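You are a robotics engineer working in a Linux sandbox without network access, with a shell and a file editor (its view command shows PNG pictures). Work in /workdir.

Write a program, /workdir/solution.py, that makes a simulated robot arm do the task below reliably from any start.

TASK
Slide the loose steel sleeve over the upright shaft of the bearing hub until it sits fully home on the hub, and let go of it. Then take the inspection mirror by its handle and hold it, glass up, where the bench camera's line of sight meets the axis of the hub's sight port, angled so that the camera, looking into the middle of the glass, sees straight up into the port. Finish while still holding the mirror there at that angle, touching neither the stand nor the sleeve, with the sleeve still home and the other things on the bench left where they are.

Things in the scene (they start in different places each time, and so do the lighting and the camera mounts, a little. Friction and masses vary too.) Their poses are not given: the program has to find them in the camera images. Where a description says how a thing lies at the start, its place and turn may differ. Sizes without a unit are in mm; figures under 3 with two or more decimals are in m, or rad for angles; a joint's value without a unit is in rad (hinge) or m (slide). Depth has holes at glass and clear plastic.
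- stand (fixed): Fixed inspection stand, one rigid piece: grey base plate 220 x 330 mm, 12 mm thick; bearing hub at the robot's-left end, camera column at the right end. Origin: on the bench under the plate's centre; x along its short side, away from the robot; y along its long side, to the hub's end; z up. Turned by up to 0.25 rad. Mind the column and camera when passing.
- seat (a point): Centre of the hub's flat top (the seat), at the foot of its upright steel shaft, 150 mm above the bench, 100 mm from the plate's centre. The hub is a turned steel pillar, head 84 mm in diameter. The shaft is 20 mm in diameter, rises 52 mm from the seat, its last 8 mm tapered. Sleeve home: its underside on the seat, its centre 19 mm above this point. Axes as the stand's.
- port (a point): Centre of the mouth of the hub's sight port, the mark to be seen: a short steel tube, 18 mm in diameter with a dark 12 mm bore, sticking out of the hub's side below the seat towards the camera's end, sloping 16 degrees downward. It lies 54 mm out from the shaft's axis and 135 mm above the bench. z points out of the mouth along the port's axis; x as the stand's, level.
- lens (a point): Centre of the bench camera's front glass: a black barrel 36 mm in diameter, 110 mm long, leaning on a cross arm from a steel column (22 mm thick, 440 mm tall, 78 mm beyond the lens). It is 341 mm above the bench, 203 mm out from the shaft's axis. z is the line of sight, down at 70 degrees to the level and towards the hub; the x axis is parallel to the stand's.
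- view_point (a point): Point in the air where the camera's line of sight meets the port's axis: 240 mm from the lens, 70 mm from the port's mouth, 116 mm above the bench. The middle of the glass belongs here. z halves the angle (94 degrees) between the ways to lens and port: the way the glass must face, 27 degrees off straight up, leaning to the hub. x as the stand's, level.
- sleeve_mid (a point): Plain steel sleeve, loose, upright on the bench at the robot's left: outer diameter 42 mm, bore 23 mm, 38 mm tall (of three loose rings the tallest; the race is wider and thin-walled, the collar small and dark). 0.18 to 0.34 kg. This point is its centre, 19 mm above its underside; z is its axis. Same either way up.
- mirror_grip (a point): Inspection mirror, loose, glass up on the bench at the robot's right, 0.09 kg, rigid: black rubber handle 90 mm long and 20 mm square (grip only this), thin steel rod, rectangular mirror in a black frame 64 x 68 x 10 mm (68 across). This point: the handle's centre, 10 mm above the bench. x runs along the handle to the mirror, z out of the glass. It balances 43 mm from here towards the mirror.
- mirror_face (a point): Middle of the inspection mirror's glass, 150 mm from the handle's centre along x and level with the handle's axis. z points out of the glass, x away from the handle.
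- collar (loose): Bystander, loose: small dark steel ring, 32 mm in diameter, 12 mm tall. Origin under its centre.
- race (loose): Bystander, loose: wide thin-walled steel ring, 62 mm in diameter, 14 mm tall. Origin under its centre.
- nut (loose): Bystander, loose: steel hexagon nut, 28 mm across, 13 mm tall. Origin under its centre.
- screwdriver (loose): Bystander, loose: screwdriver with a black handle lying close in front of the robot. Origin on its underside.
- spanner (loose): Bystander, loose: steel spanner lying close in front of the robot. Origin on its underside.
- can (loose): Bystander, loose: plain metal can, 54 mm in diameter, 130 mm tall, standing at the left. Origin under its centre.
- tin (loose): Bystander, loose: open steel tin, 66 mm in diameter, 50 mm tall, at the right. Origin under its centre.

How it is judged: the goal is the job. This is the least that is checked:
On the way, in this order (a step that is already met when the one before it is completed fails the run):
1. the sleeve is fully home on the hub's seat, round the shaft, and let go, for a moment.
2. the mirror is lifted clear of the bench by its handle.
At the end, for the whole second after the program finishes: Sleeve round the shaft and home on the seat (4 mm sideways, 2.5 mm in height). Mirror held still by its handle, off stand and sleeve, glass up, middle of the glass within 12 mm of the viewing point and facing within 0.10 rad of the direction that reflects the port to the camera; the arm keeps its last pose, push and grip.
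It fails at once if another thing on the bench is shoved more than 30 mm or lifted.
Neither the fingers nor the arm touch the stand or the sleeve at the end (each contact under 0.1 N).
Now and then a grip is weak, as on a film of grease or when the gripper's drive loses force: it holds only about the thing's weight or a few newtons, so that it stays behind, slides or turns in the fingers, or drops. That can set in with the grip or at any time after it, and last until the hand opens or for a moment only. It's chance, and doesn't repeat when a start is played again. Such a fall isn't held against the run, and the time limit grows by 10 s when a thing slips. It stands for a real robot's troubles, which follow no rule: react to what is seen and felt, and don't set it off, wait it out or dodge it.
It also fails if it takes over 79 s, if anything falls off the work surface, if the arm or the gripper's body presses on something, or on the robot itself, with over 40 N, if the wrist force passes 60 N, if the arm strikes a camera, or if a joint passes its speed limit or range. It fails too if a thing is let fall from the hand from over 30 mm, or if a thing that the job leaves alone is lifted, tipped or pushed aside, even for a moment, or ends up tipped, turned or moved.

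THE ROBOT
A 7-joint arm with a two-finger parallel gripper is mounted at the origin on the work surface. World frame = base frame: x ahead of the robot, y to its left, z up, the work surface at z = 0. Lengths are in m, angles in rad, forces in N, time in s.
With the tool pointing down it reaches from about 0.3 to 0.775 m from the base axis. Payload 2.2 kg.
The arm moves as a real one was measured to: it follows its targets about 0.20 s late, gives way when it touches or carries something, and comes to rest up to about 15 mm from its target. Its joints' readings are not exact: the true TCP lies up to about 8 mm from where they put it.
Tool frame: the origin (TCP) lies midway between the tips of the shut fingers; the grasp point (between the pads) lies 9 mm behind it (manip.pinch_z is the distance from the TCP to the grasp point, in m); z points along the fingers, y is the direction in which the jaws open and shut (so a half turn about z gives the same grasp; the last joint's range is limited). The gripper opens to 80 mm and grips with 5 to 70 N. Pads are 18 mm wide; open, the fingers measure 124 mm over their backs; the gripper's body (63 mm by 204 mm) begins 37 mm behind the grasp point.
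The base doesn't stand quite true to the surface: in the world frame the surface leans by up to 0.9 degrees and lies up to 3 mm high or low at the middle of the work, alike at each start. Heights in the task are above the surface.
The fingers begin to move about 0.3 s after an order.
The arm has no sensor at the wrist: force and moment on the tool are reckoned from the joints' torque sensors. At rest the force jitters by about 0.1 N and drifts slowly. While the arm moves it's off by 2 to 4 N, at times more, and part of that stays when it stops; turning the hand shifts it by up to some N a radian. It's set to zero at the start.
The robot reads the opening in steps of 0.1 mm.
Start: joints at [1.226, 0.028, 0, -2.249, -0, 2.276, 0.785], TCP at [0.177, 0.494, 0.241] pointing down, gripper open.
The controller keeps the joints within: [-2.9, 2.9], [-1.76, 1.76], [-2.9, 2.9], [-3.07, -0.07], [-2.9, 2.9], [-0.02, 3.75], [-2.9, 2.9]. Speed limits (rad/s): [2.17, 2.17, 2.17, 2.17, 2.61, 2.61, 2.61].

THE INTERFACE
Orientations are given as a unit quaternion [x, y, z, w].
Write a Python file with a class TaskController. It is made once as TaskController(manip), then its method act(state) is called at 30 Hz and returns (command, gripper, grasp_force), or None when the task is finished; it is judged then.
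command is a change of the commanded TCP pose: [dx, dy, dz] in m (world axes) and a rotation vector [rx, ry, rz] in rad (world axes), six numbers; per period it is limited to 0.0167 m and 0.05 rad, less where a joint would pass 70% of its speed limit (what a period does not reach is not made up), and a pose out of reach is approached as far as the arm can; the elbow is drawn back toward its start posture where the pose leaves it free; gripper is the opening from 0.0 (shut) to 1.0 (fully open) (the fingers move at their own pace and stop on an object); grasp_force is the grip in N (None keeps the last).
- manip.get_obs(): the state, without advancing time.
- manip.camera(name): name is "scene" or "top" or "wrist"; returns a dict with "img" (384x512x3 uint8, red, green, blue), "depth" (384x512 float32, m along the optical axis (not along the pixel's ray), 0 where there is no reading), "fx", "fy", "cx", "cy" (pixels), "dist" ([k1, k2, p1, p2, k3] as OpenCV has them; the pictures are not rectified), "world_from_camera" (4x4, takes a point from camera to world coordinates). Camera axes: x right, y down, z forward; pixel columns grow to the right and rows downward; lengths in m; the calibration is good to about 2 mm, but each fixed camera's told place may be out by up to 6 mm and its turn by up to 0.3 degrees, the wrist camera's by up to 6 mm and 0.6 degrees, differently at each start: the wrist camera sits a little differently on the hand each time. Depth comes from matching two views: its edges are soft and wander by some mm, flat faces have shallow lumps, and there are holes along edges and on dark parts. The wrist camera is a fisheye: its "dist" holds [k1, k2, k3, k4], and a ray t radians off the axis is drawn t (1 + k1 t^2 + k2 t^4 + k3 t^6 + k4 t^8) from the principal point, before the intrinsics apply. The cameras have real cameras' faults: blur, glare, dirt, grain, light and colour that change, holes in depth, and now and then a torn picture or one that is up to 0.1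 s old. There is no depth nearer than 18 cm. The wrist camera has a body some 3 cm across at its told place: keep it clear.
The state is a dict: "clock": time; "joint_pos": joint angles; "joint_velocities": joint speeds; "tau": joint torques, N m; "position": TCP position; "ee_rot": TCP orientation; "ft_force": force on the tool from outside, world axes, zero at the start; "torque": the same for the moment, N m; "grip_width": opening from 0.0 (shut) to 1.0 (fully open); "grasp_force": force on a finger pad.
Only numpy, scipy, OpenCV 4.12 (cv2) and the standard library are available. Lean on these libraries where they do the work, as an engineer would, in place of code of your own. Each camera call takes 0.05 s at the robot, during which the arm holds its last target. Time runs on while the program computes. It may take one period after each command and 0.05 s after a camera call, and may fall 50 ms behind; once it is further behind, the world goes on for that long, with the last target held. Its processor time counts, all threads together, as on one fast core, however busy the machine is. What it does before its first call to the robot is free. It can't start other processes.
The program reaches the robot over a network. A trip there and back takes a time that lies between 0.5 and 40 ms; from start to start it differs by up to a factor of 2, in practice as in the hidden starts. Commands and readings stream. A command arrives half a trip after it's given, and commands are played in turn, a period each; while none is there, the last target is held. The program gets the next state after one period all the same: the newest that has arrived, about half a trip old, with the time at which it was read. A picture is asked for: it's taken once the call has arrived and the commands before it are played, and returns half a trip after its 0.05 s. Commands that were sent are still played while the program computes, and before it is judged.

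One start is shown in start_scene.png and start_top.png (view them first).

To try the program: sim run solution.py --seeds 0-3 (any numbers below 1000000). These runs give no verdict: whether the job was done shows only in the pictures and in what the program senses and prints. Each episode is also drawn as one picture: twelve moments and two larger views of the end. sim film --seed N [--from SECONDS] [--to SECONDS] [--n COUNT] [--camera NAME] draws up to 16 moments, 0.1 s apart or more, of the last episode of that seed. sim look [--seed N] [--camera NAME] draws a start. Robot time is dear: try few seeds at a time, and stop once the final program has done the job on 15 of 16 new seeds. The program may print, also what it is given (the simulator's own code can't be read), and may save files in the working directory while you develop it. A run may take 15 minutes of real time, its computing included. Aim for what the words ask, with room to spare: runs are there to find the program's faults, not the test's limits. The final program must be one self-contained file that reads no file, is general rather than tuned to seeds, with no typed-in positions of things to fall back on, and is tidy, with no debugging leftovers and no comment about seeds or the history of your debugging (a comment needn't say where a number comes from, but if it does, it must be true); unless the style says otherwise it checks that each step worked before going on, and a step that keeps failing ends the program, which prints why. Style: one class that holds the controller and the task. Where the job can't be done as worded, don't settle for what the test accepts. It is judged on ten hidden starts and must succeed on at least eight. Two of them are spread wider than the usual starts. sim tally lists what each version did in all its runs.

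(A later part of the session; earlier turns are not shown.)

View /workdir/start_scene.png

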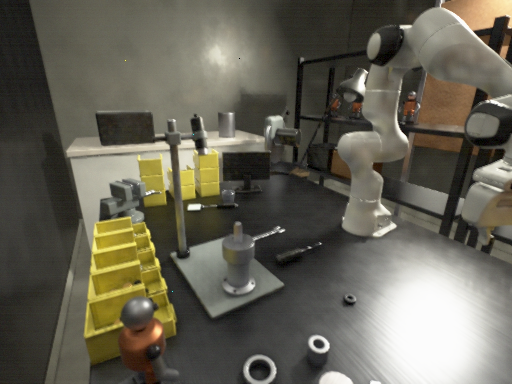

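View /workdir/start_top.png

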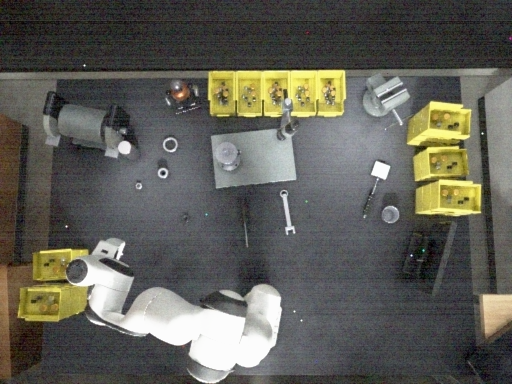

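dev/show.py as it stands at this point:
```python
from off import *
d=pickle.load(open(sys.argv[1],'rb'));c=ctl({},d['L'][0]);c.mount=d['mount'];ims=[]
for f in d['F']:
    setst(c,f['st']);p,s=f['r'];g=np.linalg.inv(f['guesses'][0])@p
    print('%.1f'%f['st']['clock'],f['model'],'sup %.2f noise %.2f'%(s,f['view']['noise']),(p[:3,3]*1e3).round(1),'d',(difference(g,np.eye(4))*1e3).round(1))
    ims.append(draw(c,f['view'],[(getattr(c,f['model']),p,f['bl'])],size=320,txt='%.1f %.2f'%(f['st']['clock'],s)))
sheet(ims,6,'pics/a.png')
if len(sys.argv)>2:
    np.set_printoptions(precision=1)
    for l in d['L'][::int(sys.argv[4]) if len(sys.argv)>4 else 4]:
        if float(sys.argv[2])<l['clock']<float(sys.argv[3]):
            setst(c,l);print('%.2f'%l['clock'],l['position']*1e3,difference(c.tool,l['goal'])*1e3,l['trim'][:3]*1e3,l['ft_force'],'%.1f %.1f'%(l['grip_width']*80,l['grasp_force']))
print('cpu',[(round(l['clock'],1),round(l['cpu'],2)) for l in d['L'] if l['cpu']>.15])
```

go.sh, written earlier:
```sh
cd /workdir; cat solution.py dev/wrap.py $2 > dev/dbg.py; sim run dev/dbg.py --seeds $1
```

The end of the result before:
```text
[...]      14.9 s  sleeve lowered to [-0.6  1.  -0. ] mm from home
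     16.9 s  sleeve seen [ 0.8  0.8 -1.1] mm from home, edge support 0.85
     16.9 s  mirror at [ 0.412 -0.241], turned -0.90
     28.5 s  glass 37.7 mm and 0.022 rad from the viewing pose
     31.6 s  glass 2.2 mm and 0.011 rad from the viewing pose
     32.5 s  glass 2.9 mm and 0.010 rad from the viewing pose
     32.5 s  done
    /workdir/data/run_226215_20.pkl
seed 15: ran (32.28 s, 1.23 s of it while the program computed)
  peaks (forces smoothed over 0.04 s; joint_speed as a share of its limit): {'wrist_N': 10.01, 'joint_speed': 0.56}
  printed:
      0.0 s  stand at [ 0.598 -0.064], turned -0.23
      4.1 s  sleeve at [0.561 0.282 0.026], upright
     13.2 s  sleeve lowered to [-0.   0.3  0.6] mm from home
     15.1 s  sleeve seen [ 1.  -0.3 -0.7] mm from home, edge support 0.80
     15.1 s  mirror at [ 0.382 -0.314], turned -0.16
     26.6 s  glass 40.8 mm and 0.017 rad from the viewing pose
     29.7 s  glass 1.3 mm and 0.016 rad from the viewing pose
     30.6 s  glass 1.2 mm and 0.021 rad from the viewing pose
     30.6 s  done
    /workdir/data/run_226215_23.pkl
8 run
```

```bash
cd /workdir; cat > dev/inj_base.py <<'E'

_Log = TaskController
class TaskController(_Log):
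    fired=None
    def act(s, st):
        if MODE=='weak' and s.fired and s.held_width and s.pick_pose is s.fp: st=dict(st,grasp_force=10.)
        r=super().act(st)
        if r is None: return r
        if s.fired is None and s.held_width and TRIG(s): s.fired=st['clock']; s.fp=s.pick_pose; print('inject',st['clock'],st['position'].round(3))
        if MODE=='drop' and s.fired and st['clock']<s.fired+.25:
            s.put_back_range=0; return r[0],1.0,r[2]
        return r
def _far(s): return np.linalg.norm(s.tool[:2,3]-s.pick_pose[:2,3])
def _sy(s): return apply(np.linalg.inv(s.stand),s.tool[:3,3])
E
mk(){ (cat dev/inj_base.py; echo "MODE='$2'"; echo "TRIG=lambda s: $3") > dev/inj_$1.py; }
mk a drop "s.held_width>.03 and s.tool[2,3]>.2"
mk c drop "s.held_width<.03 and _far(s)>.08"
mk d drop "s.held_width<.03 and _sy(s)[1]>-.05 and s.tool[2,2]>-.92"
mk e weak "s.held_width<.03 and _sy(s)[1]>-.05 and s.tool[2,2]>-.92"
bash dev/go.sh 20-22 dev/inj_a.py;  bash dev/go.sh 23 dev/inj_e.py
```

```text
seed 20: ran (53.75 s, 1.44 s of it while the program computed)
  peaks (forces smoothed over 0.04 s; joint_speed as a share of its limit): {'wrist_N': 9.07, 'joint_speed': 0.5}
  printed:
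      0.0 s  stand at [ 0.563 -0.043], turned 0.02
      3.5 s  sleeve at [0.429 0.177 0.023], upright
    inject 8.0 [0.434 0.183 0.202]
      9.0 s  failed to fit the sleeve: it slipped out of the fingers
     11.4 s  sleeve seen [ 0.3 -2.5 -1.8] mm from home, edge support 0.38
     11.9 s  sleeve seen [ 0.9 -2.3 -1.5] mm from home, edge support 0.32
     15.8 s  sleeve at [0.337 0.387 0.024], upright
     19.5 s  failed to fit the sleeve: the grip has gone weak
     19.8 s  failed to fit the sleeve: it slipped out of the fingers
     23.3 s  sleeve at [0.341 0.385 0.024], upright
     33.4 s  sleeve lowered to [0.6 0.3 0.3] mm from home
     35.4 s  sleeve seen [ 0.1  0.4 -1.6] mm from home, edge support 0.72
     35.4 s  mirror at [ 0.483 -0.329], turned -1.17
     49.6 s  glass 33.1 mm and 0.021 rad from the viewing pose
     51.2 s  glass 1.7 mm and 0.003 rad from the viewing pose
     52.1 s  glass 2.0 mm and 0.009 rad from the viewing pose
     52.1 s  done
    /workdir/data/run_226352_22.pkl
seed 21: ran (46.59 s, 1.32 s of it while the program computed)
  peaks (forces smoothed over 0.04 s; joint_speed as a share of its limit): {'wrist_N': 9.07, 'joint_speed': 0.41}
  printed:
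      0.0 s  stand at [ 0.625 -0.038], turned -0.21
      3.8 s  sleeve at [0.538 0.251 0.023], upright
    inject 8.225 [0.541 0.257 0.207]
      9.2 s  failed to fit the sleeve: it slipped out of the fingers
     11.8 s  sleeve seen [ 2.5 -0.9 -1.3] mm from home, edge support 0.38
     12.2 s  sleeve seen [ 0.5 -0.5  0.1] mm from home, edge support 0.36
     15.9 s  sleeve at [0.475 0.354 0.024], upright
     26.0 s  sleeve lowered to [1.2 1.1 1.2] mm from home
     27.9 s  sleeve seen [ 0.6  0.7 -2.1] mm from home, edge support 0.62
     27.9 s  mirror at [ 0.45 -0.42], turned -1.13
     41.2 s  glass 31.5 mm and 0.016 rad from the viewing pose
     44.0 s  glass 1.6 mm and 0.014 rad from the viewing pose
     44.9 s  glass 1.9 mm and 0.017 rad from the viewing pose
     44.9 s  done
    /workdir/data/run_226333_24.pkl
seed 22: ran (29.5 s, 1.19 s of it while the program computed)
  peaks (forces smoothed over 0.04 s; joint_speed as a share of its limit): {'wrist_N': 4.74, 'joint_speed': 0.42}
  printed:
      0.0 s  stand at [0.599 0.047], turned 0.07
      3.4 s  sleeve at [0.479 0.303 0.019], upright
    inject 7.825 [0.481 0.309 0.203]
      8.8 s  failed to fit the sleeve: it slipped out of the fingers
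     11.2 s  sleeve seen [ 0.8  1.7 -1.4] mm from home, edge support 0.52
     11.2 s  mirror at [ 0.424 -0.325], turned -0.82
     23.8 s  glass 34.8 mm and 0.020 rad from the viewing pose
     26.9 s  glass 1.7 mm and 0.016 rad from the viewing pose
     27.9 s  glass 2.1 mm and 0.021 rad from the viewing pose
     27.9 s  done
    /workdir/data/run_226307_25.pkl
seed 20 drawn, picture: /workdir/pics/film_40_20.png
seed 21 drawn, picture: /workdir/pics/film_40_21.png
seed 22 drawn, picture: /workdir/pics/film_40_22.png
3 run
seed 23: ran (43.53 s, 1.19 s of it while the program computed)
  peaks (forces smoothed over 0.04 s; joint_speed as a share of its limit): {'wrist_N': 8.95, 'joint_speed': 0.42}
  printed:
      0.0 s  stand at [0.633 0.086], turned -0.20
      3.4 s  sleeve at [0.476 0.263 0.027], upright
     12.8 s  sleeve lowered to [1.2 0.5 0.5] mm from home
     14.7 s  sleeve seen [ 0.6 -0.1 -2.2] mm from home, edge support 0.77
     14.7 s  mirror at [ 0.459 -0.388], turned -0.41
    inject 27.5 [0.489 0.065 0.144]
     27.7 s  failed to aim the mirror: the grip has gone weak
     38.4 s  glass 33.9 mm and 0.013 rad from the viewing pose
     40.9 s  glass 0.3 mm and 0.011 rad from the viewing pose
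     41.9 s  glass 0.9 mm and 0.012 rad from the viewing pose
     41.9 s  done
    /workdir/data/run_226413_69.pkl
seed 23 drawn, picture: /workdir/pics/film_41_23.png
1 run
```

```bash
cd /workdir; python3 dev/show.py data/run_226307_25.pkl >/dev/null; cp pics/a.png pics/c.png; python3 dev/show.py data/run_226333_24.pkl > /dev/null; python3 -c "
import cv2,numpy as np
cv2.imwrite('pics/a.png',np.vstack([cv2.imread('pics/c.png')[:320],cv2.imread('pics/a.png')[:960]]))"; sim film --seed 20 --from 8 --to 9.6 --n 16
```

View /workdir/pics/a.png

View /workdir/pics/film_40_22.png

```text
picture: /workdir/pics/part_0_20.png
```

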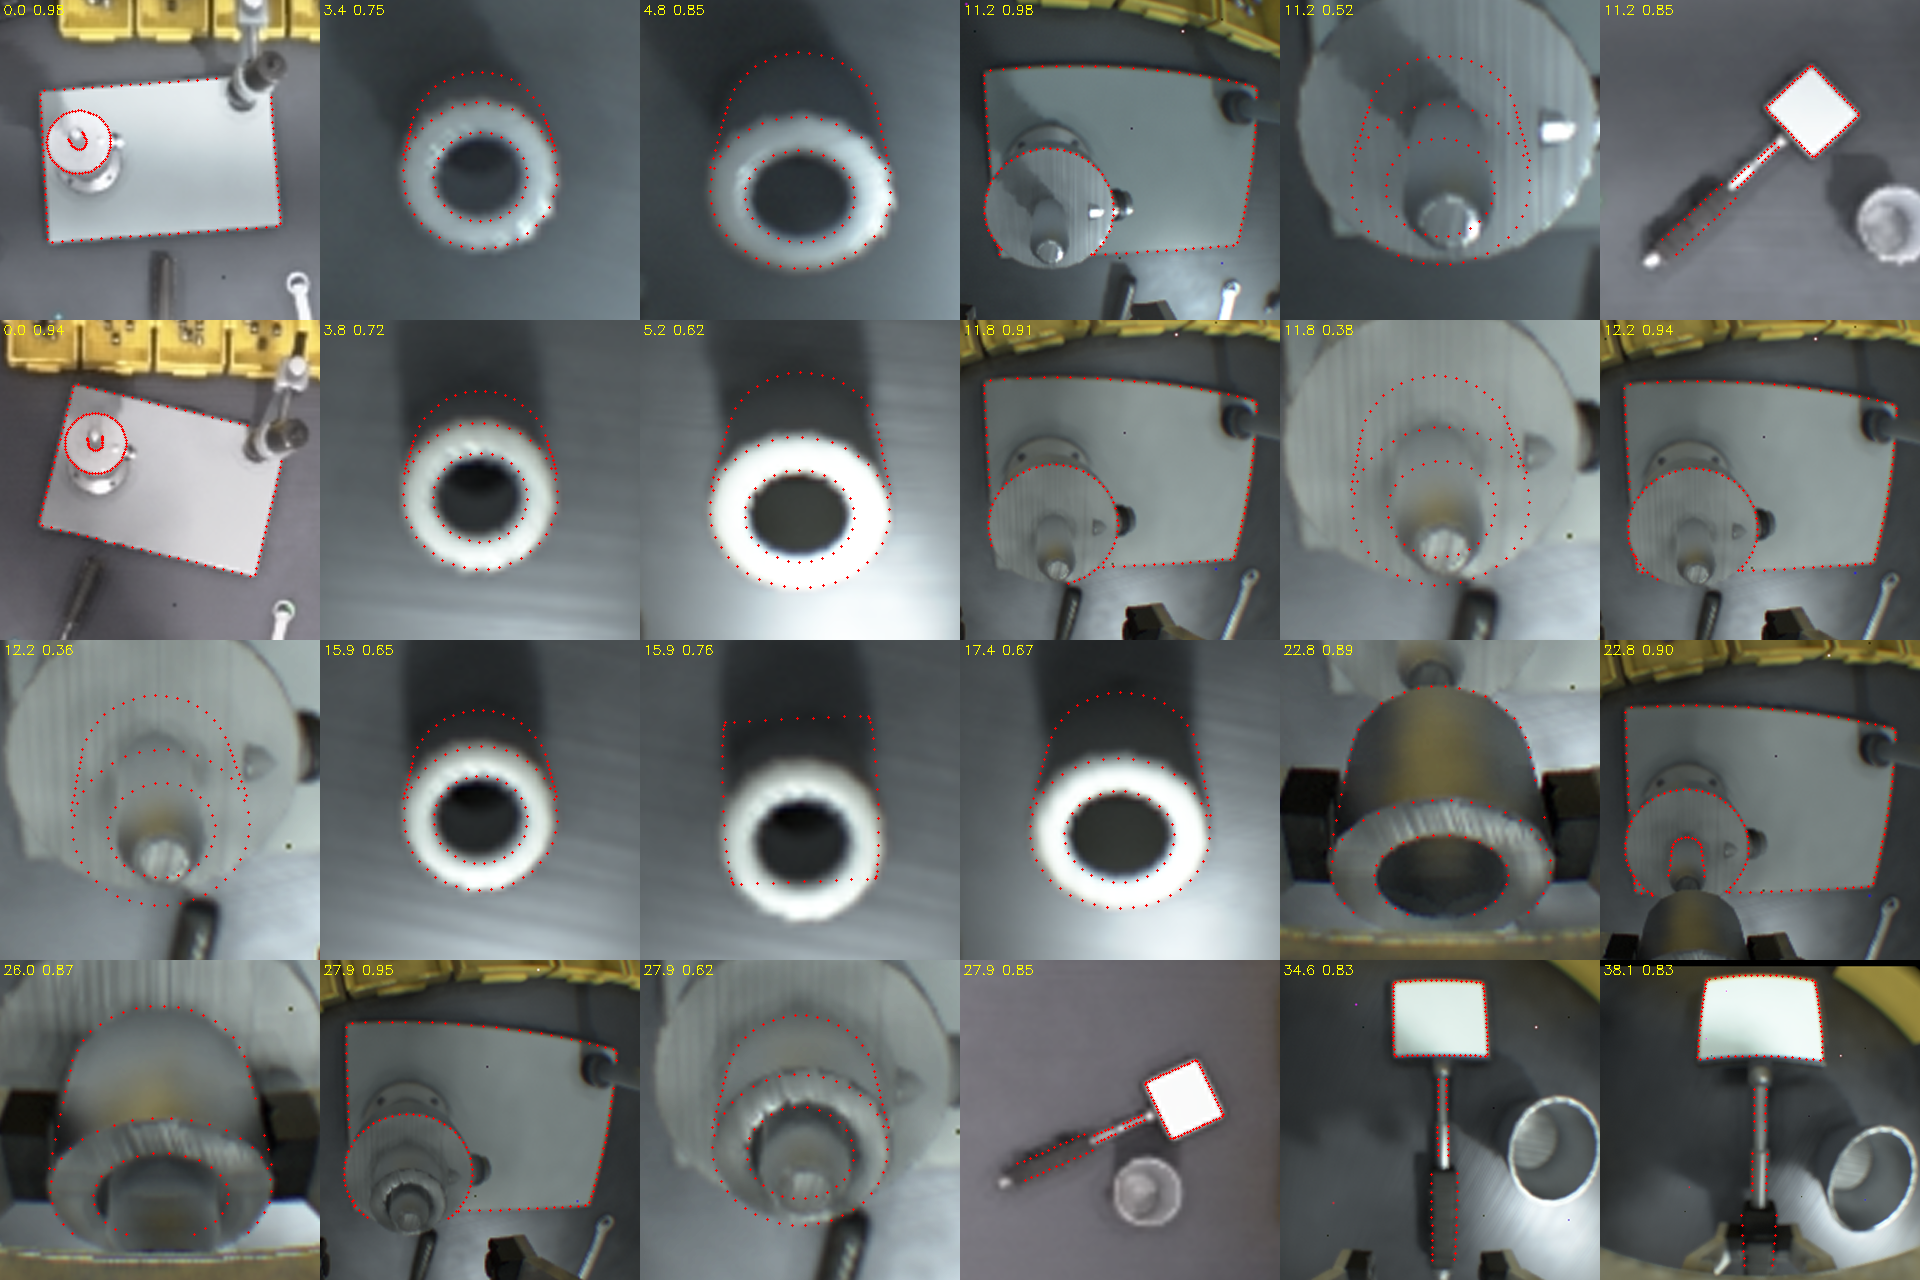

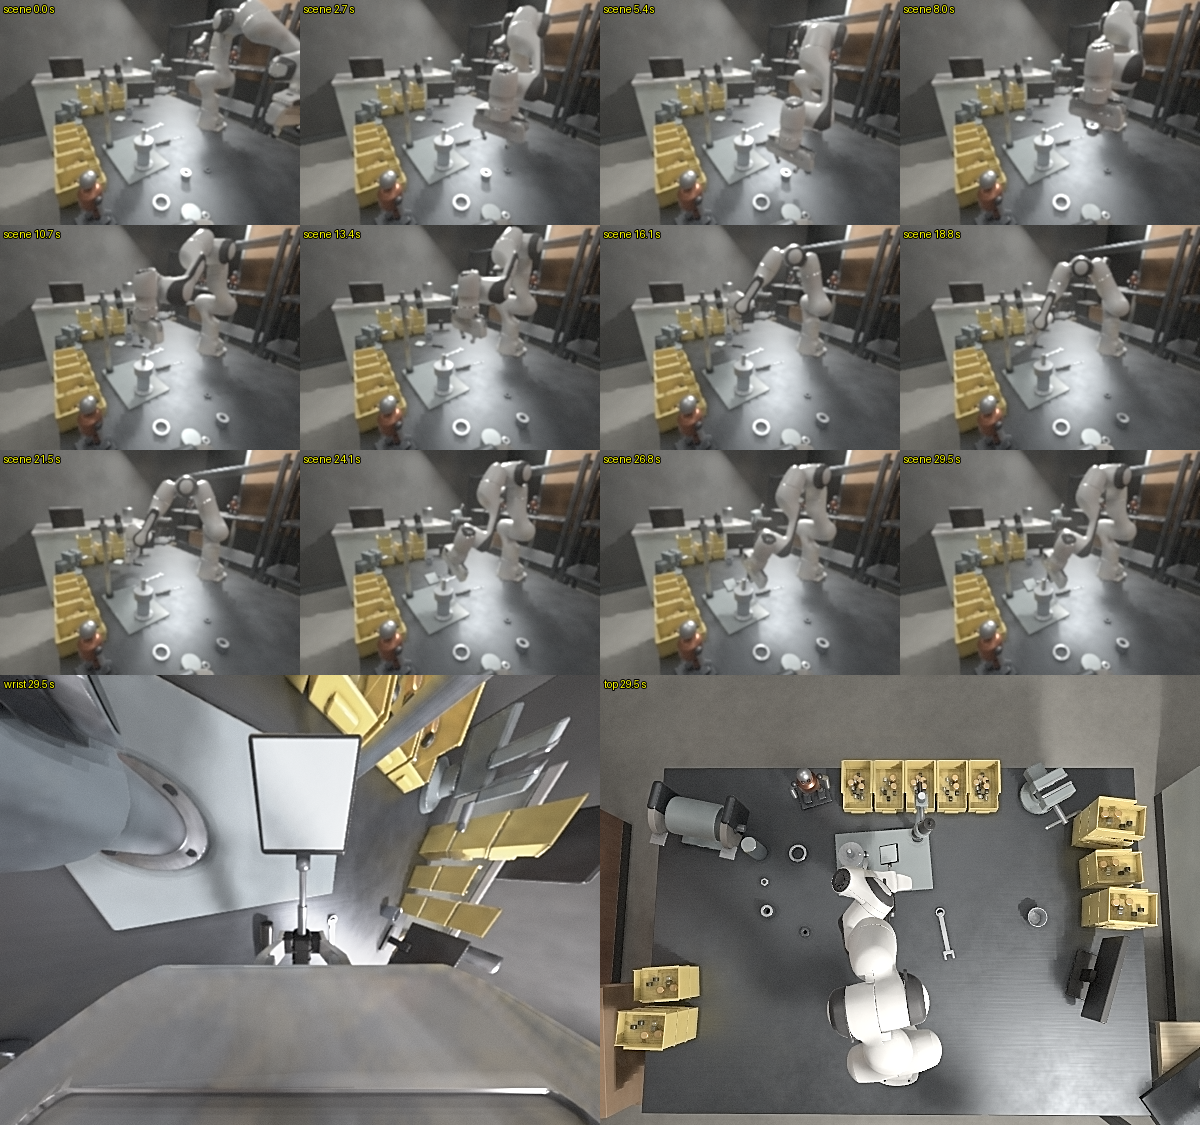

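View /workdir/pics/part_0_20.png

```bash
cd /workdir; python3 dev/show.py data/run_226352_22.pkl 7.9 9.2 2 | tail -21; python3 dev/show.py data/run_226352_22.pkl 18.8 20.2 1 | tail -42 | cut -c1-30,75-
```

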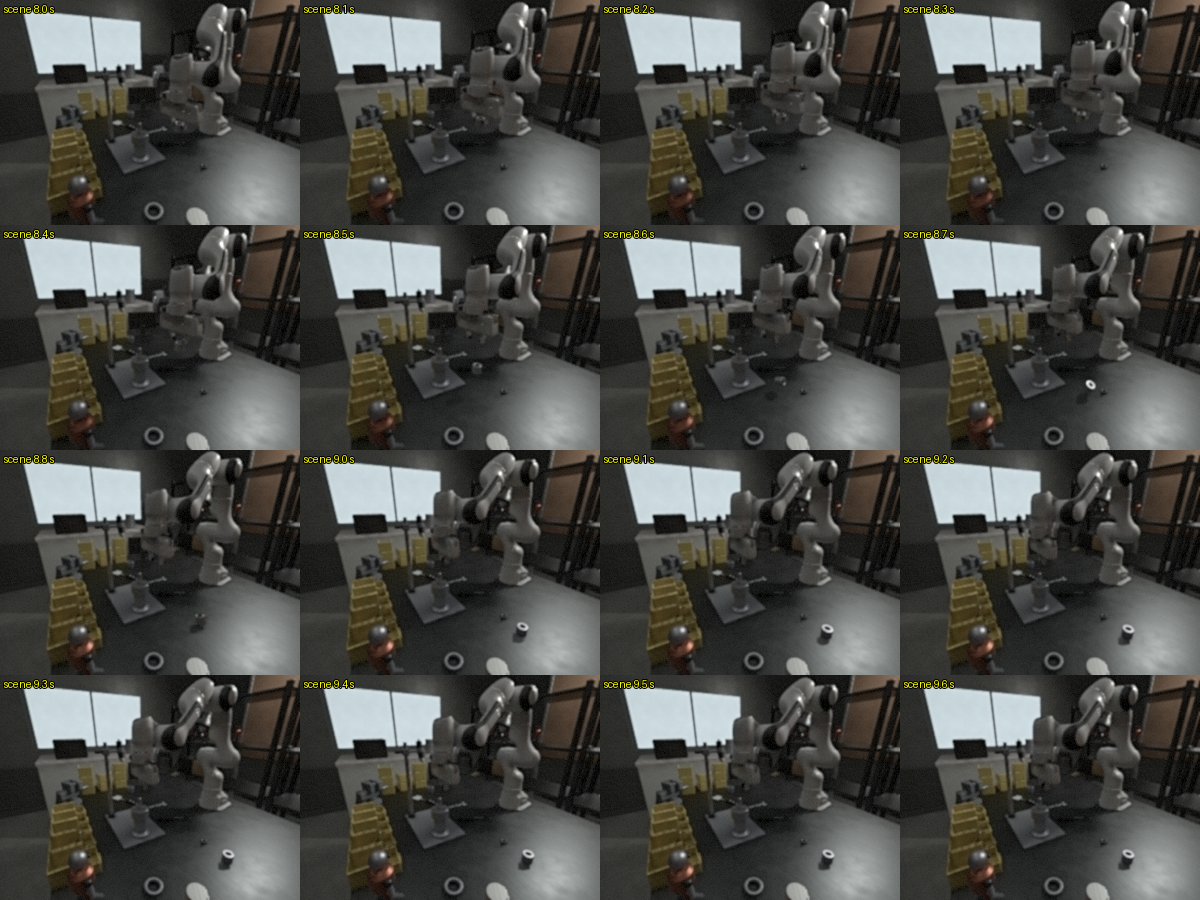

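```text
52.1 _stand_edges sup 1.00 noise 0.43 [570.3 -31.9   3.6] d [-0.1 -0.1 -0.1  1.3 -0.  -0.9]
7.93 [435.5 183.3 181.9] [  8.    6.  -63.4  10.9   7.1  10.6] [ 0.3  0.1 -0. ] [ 6.2 -1.6 -1.8] 41.2 60.0
8.00 [433.9 182.9 201.5] [  6.3   5.6 -50.9  12.3   5.8  10.8] [ 0.2  0.1 -0. ] [ 6.2 -0.1 -1.3] 41.2 60.0
8.07 [432.2 182.4 218.3] [  4.7   5.1 -36.6  13.8   4.2  10.8] [ 0.2  0.1 -0. ] [ 5.4  0.5 -1.5] 41.2 60.0
8.13 [430.6 181.9 231.8] [  0.8   6.6 -23.1  15.3   2.4  14. ] [ 0.2  0.1 -0. ] [ 6.7  0.1 -0.8] 41.2 60.0
8.20 [429.2 181.4 241.3] [ -6.9  11.7 -13.6  16.7   0.2  22.7] [ 0.1  0.1 -0. ] [ 6.4  0.3 -0.5] 41.2 60.0
8.27 [428.2 180.8 246.7] [-17.6  19.7  -8.2  17.6  -2.   35.5] [ 0.1  0.  -0. ] [ 4.6  0.3 -0.8] 41.2 60.0
8.33 [428.5 179.1 248.7] [-29.5  29.1  -6.2  17.6  -3.5  49.7] [ 0.1  0.  -0. ] [ 3.5  0.5 -1.7] 42.0 7.3
8.40 [431.3 175.3 249.6] [-40.7  37.8  -5.2  17.4  -6.4  60.8] [ 0.1  0.  -0. ] [3.9 0.6 0.3] 46.7 0.0
8.47 [437.4 168.4 251.4] [-49.8  44.5  -3.5  17.5 -11.1  65.7] [ 0.1  0.  -0. ] [4.1 0.3 0.6] 52.8 0.0
8.53 [446.4 158.6 253.4] [-56.3  48.6  -1.5  17.6 -15.8  64.3] [ 0.  0. -0.] [ 4.5  1.3 -0.1] 59.3 0.0
8.60 [458.  146.4 255.2] [-59.9  50.    0.4  18.1 -19.7  61.7] [ 0.  0. -0.] [4.  0.3 0.5] 64.5 0.0
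8.67 [471.5 132.4 256.7] [-60.4  48.5   1.8  17.5 -22.9  58.2] [ 0.  0. -0.] [ 4.6 -0.9  1.2] 61.7 0.0
8.73 [486.1 117.3 257.6] [-58.   44.3   2.8  15.3 -25.2  52.8] [ 0.  0. -0.] [ 4.3 -0.8  0.7] 56.0 0.0
8.80 [501. 102. 258.] [-52.8  37.7   3.1  11.3 -26.4  45. ] [ 0.  0. -0.] [ 5.9 -1.3  0.7] 49.6 0.0
8.87 [515.3  87.5 257.9] [-44.8  28.8   3.    6.1 -26.4  34.5] [ 0.  0. -0.] [ 5.5 -3.   1.4] 43.0 0.0
8.93 [528.3  74.6 257.2] [-34.   18.    2.4   0.2 -25.4  21. ] [ 0.  0. -0.] [ 4.7 -2.6  0.7] 36.4 0.0
9.00 [539.5  64.2 256.2] [ 5.3 -4.8 -0.6 -2.6  1.  -6.2] [0. 0. 0.] [ 6.8 -3.4  1. ] 29.8 0.0
9.07 [548.   57.2 254.7] [ 13.8 -11.9  -2.   -6.8   3.2 -15.5] [0. 0. 0.] [ 7.8 -4.   1.3] 23.3 0.0
9.13 [550.5  55.  252.4] [ 16.4 -14.   -4.4  -8.9   5.8 -18.8] [0. 0. 0.] [ 7.2 -3.6  0.5] 16.5 0.0
cpu [(0.0, 0.45), (0.7, 0.16), (12.6, 0.18), (22.3, 0.15), (35.4, 0.97)]
18.83 [336.5 387.3  21.5] [ 1. [ 4.  -0.4  1.5] 67.3 0.0
18.87 [336.5 387.3  21.5] [ 1. [ 4.  -0.4  1.5] 65.3 0.0
18.90 [336.5 387.3  21.5] [ 1. [ 4.1 -0.4  1.4] 62.6 0.0
18.93 [336.5 387.2  21.5] [ 1. [ 4.1 -0.3  1.3] 59.6 0.0
18.97 [336.6 387.2  21.5] [ 1. [ 4.2 -0.3  1.5] 56.5 0.0
19.00 [336.6 387.2  21.4] [ 1. [ 4.2 -0.2  1.3] 53.2 0.0
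19.03 [336.6 387.2  21.4] [ 1. [ 4.2 -0.3  1.3] 49.9 0.0
19.07 [336.6 387.2  21.4] [ 1. [ 4.2 -0.2  1.3] 46.7 0.0
19.10 [336.7 387.2  21.4] [ 1. [3.6 1.5 0.9] 43.3 1.3
19.13 [336.7 387.2  21.5] [ 1. [ 4.1 -0.2  1.9] 40.8 60.1
19.17 [336.7 387.2  21.5] [ 1. [ 4.3 -0.2  1.6] 40.8 60.0
19.20 [336.7 387.2  21.5] [ 1. [ 4.3 -0.1  1.6] 40.8 60.0
19.23 [336.7 387.2  21.5] [ 1. [ 4.3 -0.2  1.9] 40.8 60.0
19.27 [336.7 387.2  21.5] [ 1. [ 4.2 -0.3  2.2] 40.8 60.0
19.30 [336.7 387.2  21.5] [ 1. [ 4.1 -0.2  2.4] 40.8 60.0
19.33 [336.7 387.3  21.5] [ 1. [4.7 0.  1.3] 40.5 31.2
19.37 [336.7 387.3  21.5] [  1 -0. ] [4.5 0.1 0.8] 40.6 23.8
19.40 [336.7 387.3  21.5] [  1 -0. ] [4.4 0.3 0.7] 40.6 22.3
19.43 [336.7 387.3  21.5] [  1 -0. ] [4.2 0.1 0.6] 40.6 22.0
19.47 [336.8 387.4  21.6] [  1 -0. ] [ 4.3  0.2 -0.7] 40.6 21.9
19.50 [336.9 387.5  21.8] [  1 -0. ] [ 4.  -0.1 -1.5] 40.6 21.9
19.53 [337.2 387.7  22.6] [  2 -0. ] [ 4.1 -0.  -1.1] 40.6 21.9
19.57 [337.5 388.   24. ] [  2 -0. ] [ 4.4  0.3 -1.8] 40.6 21.9
19.60 [337.9 388.3  26.2] [  2 -0. ] [ 4.7  0.9 -2.6] 40.6 21.9
19.63 [338.4 388.5  29.4] [  2 -0. ] [ 4.5  0.5 -2.5] 40.5 21.9
19.67 [339.  389.   33.3] [  2 -0. ] [ 5.  -0.2 -2.2] 40.5 21.9
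19.70 [339.8 389.6  37.5] [  3 -0. ] [ 5.8  0.1 -1.3] 40.1 21.9
19.73 [340.6 390.2  41.3] [  4 -0. ] [6.2 0.9 1. ] 37.0 0.0
19.77 [341.5 391.   44.8] [0. 4 0.0
19.80 [342.3 391.4  47.5] [ 0.1.1 0.6] 23.7 0.0
19.83 [342.8 391.8  49.4] [ 1.1.  0.5] 17.1 0.0
19.87 [343.1 392.   50.3] [ 1.1.  0.9] 10.5 0.0
19.90 [343.3 391.9  50.4] [ 1.  1.1 -0.1] 5.2 0.0
19.93 [343.4 391.4  49.9] [ 1.1.2 0.7] 2.7 0.0
19.97 [343.4 390.9  49.2] [ 1.1.5 0.3] 1.3 0.0
20.00 [343.4 390.3  48.4] [ 2.1.2 0.4] 0.7 0.0
20.03 [343.4 389.7  47.6] [ 1.1.1 1.1] 0.4 0.0
20.07 [343.4 389.2  46.9] [ 1.1.4 1.2] 0.4 0.0
20.10 [343.4 388.8  46.3] [ 1.1.7 1.3] 1.1 0.0
20.13 [343.3 388.5  45.8] [ 1.1.7 1.4] 3.2 0.0
20.17 [343.3 388.3  45.4] [ 1.1.7 1.4] 5.9 0.0
cpu [(0.0, 0.45), (0.7, 0.16),
```

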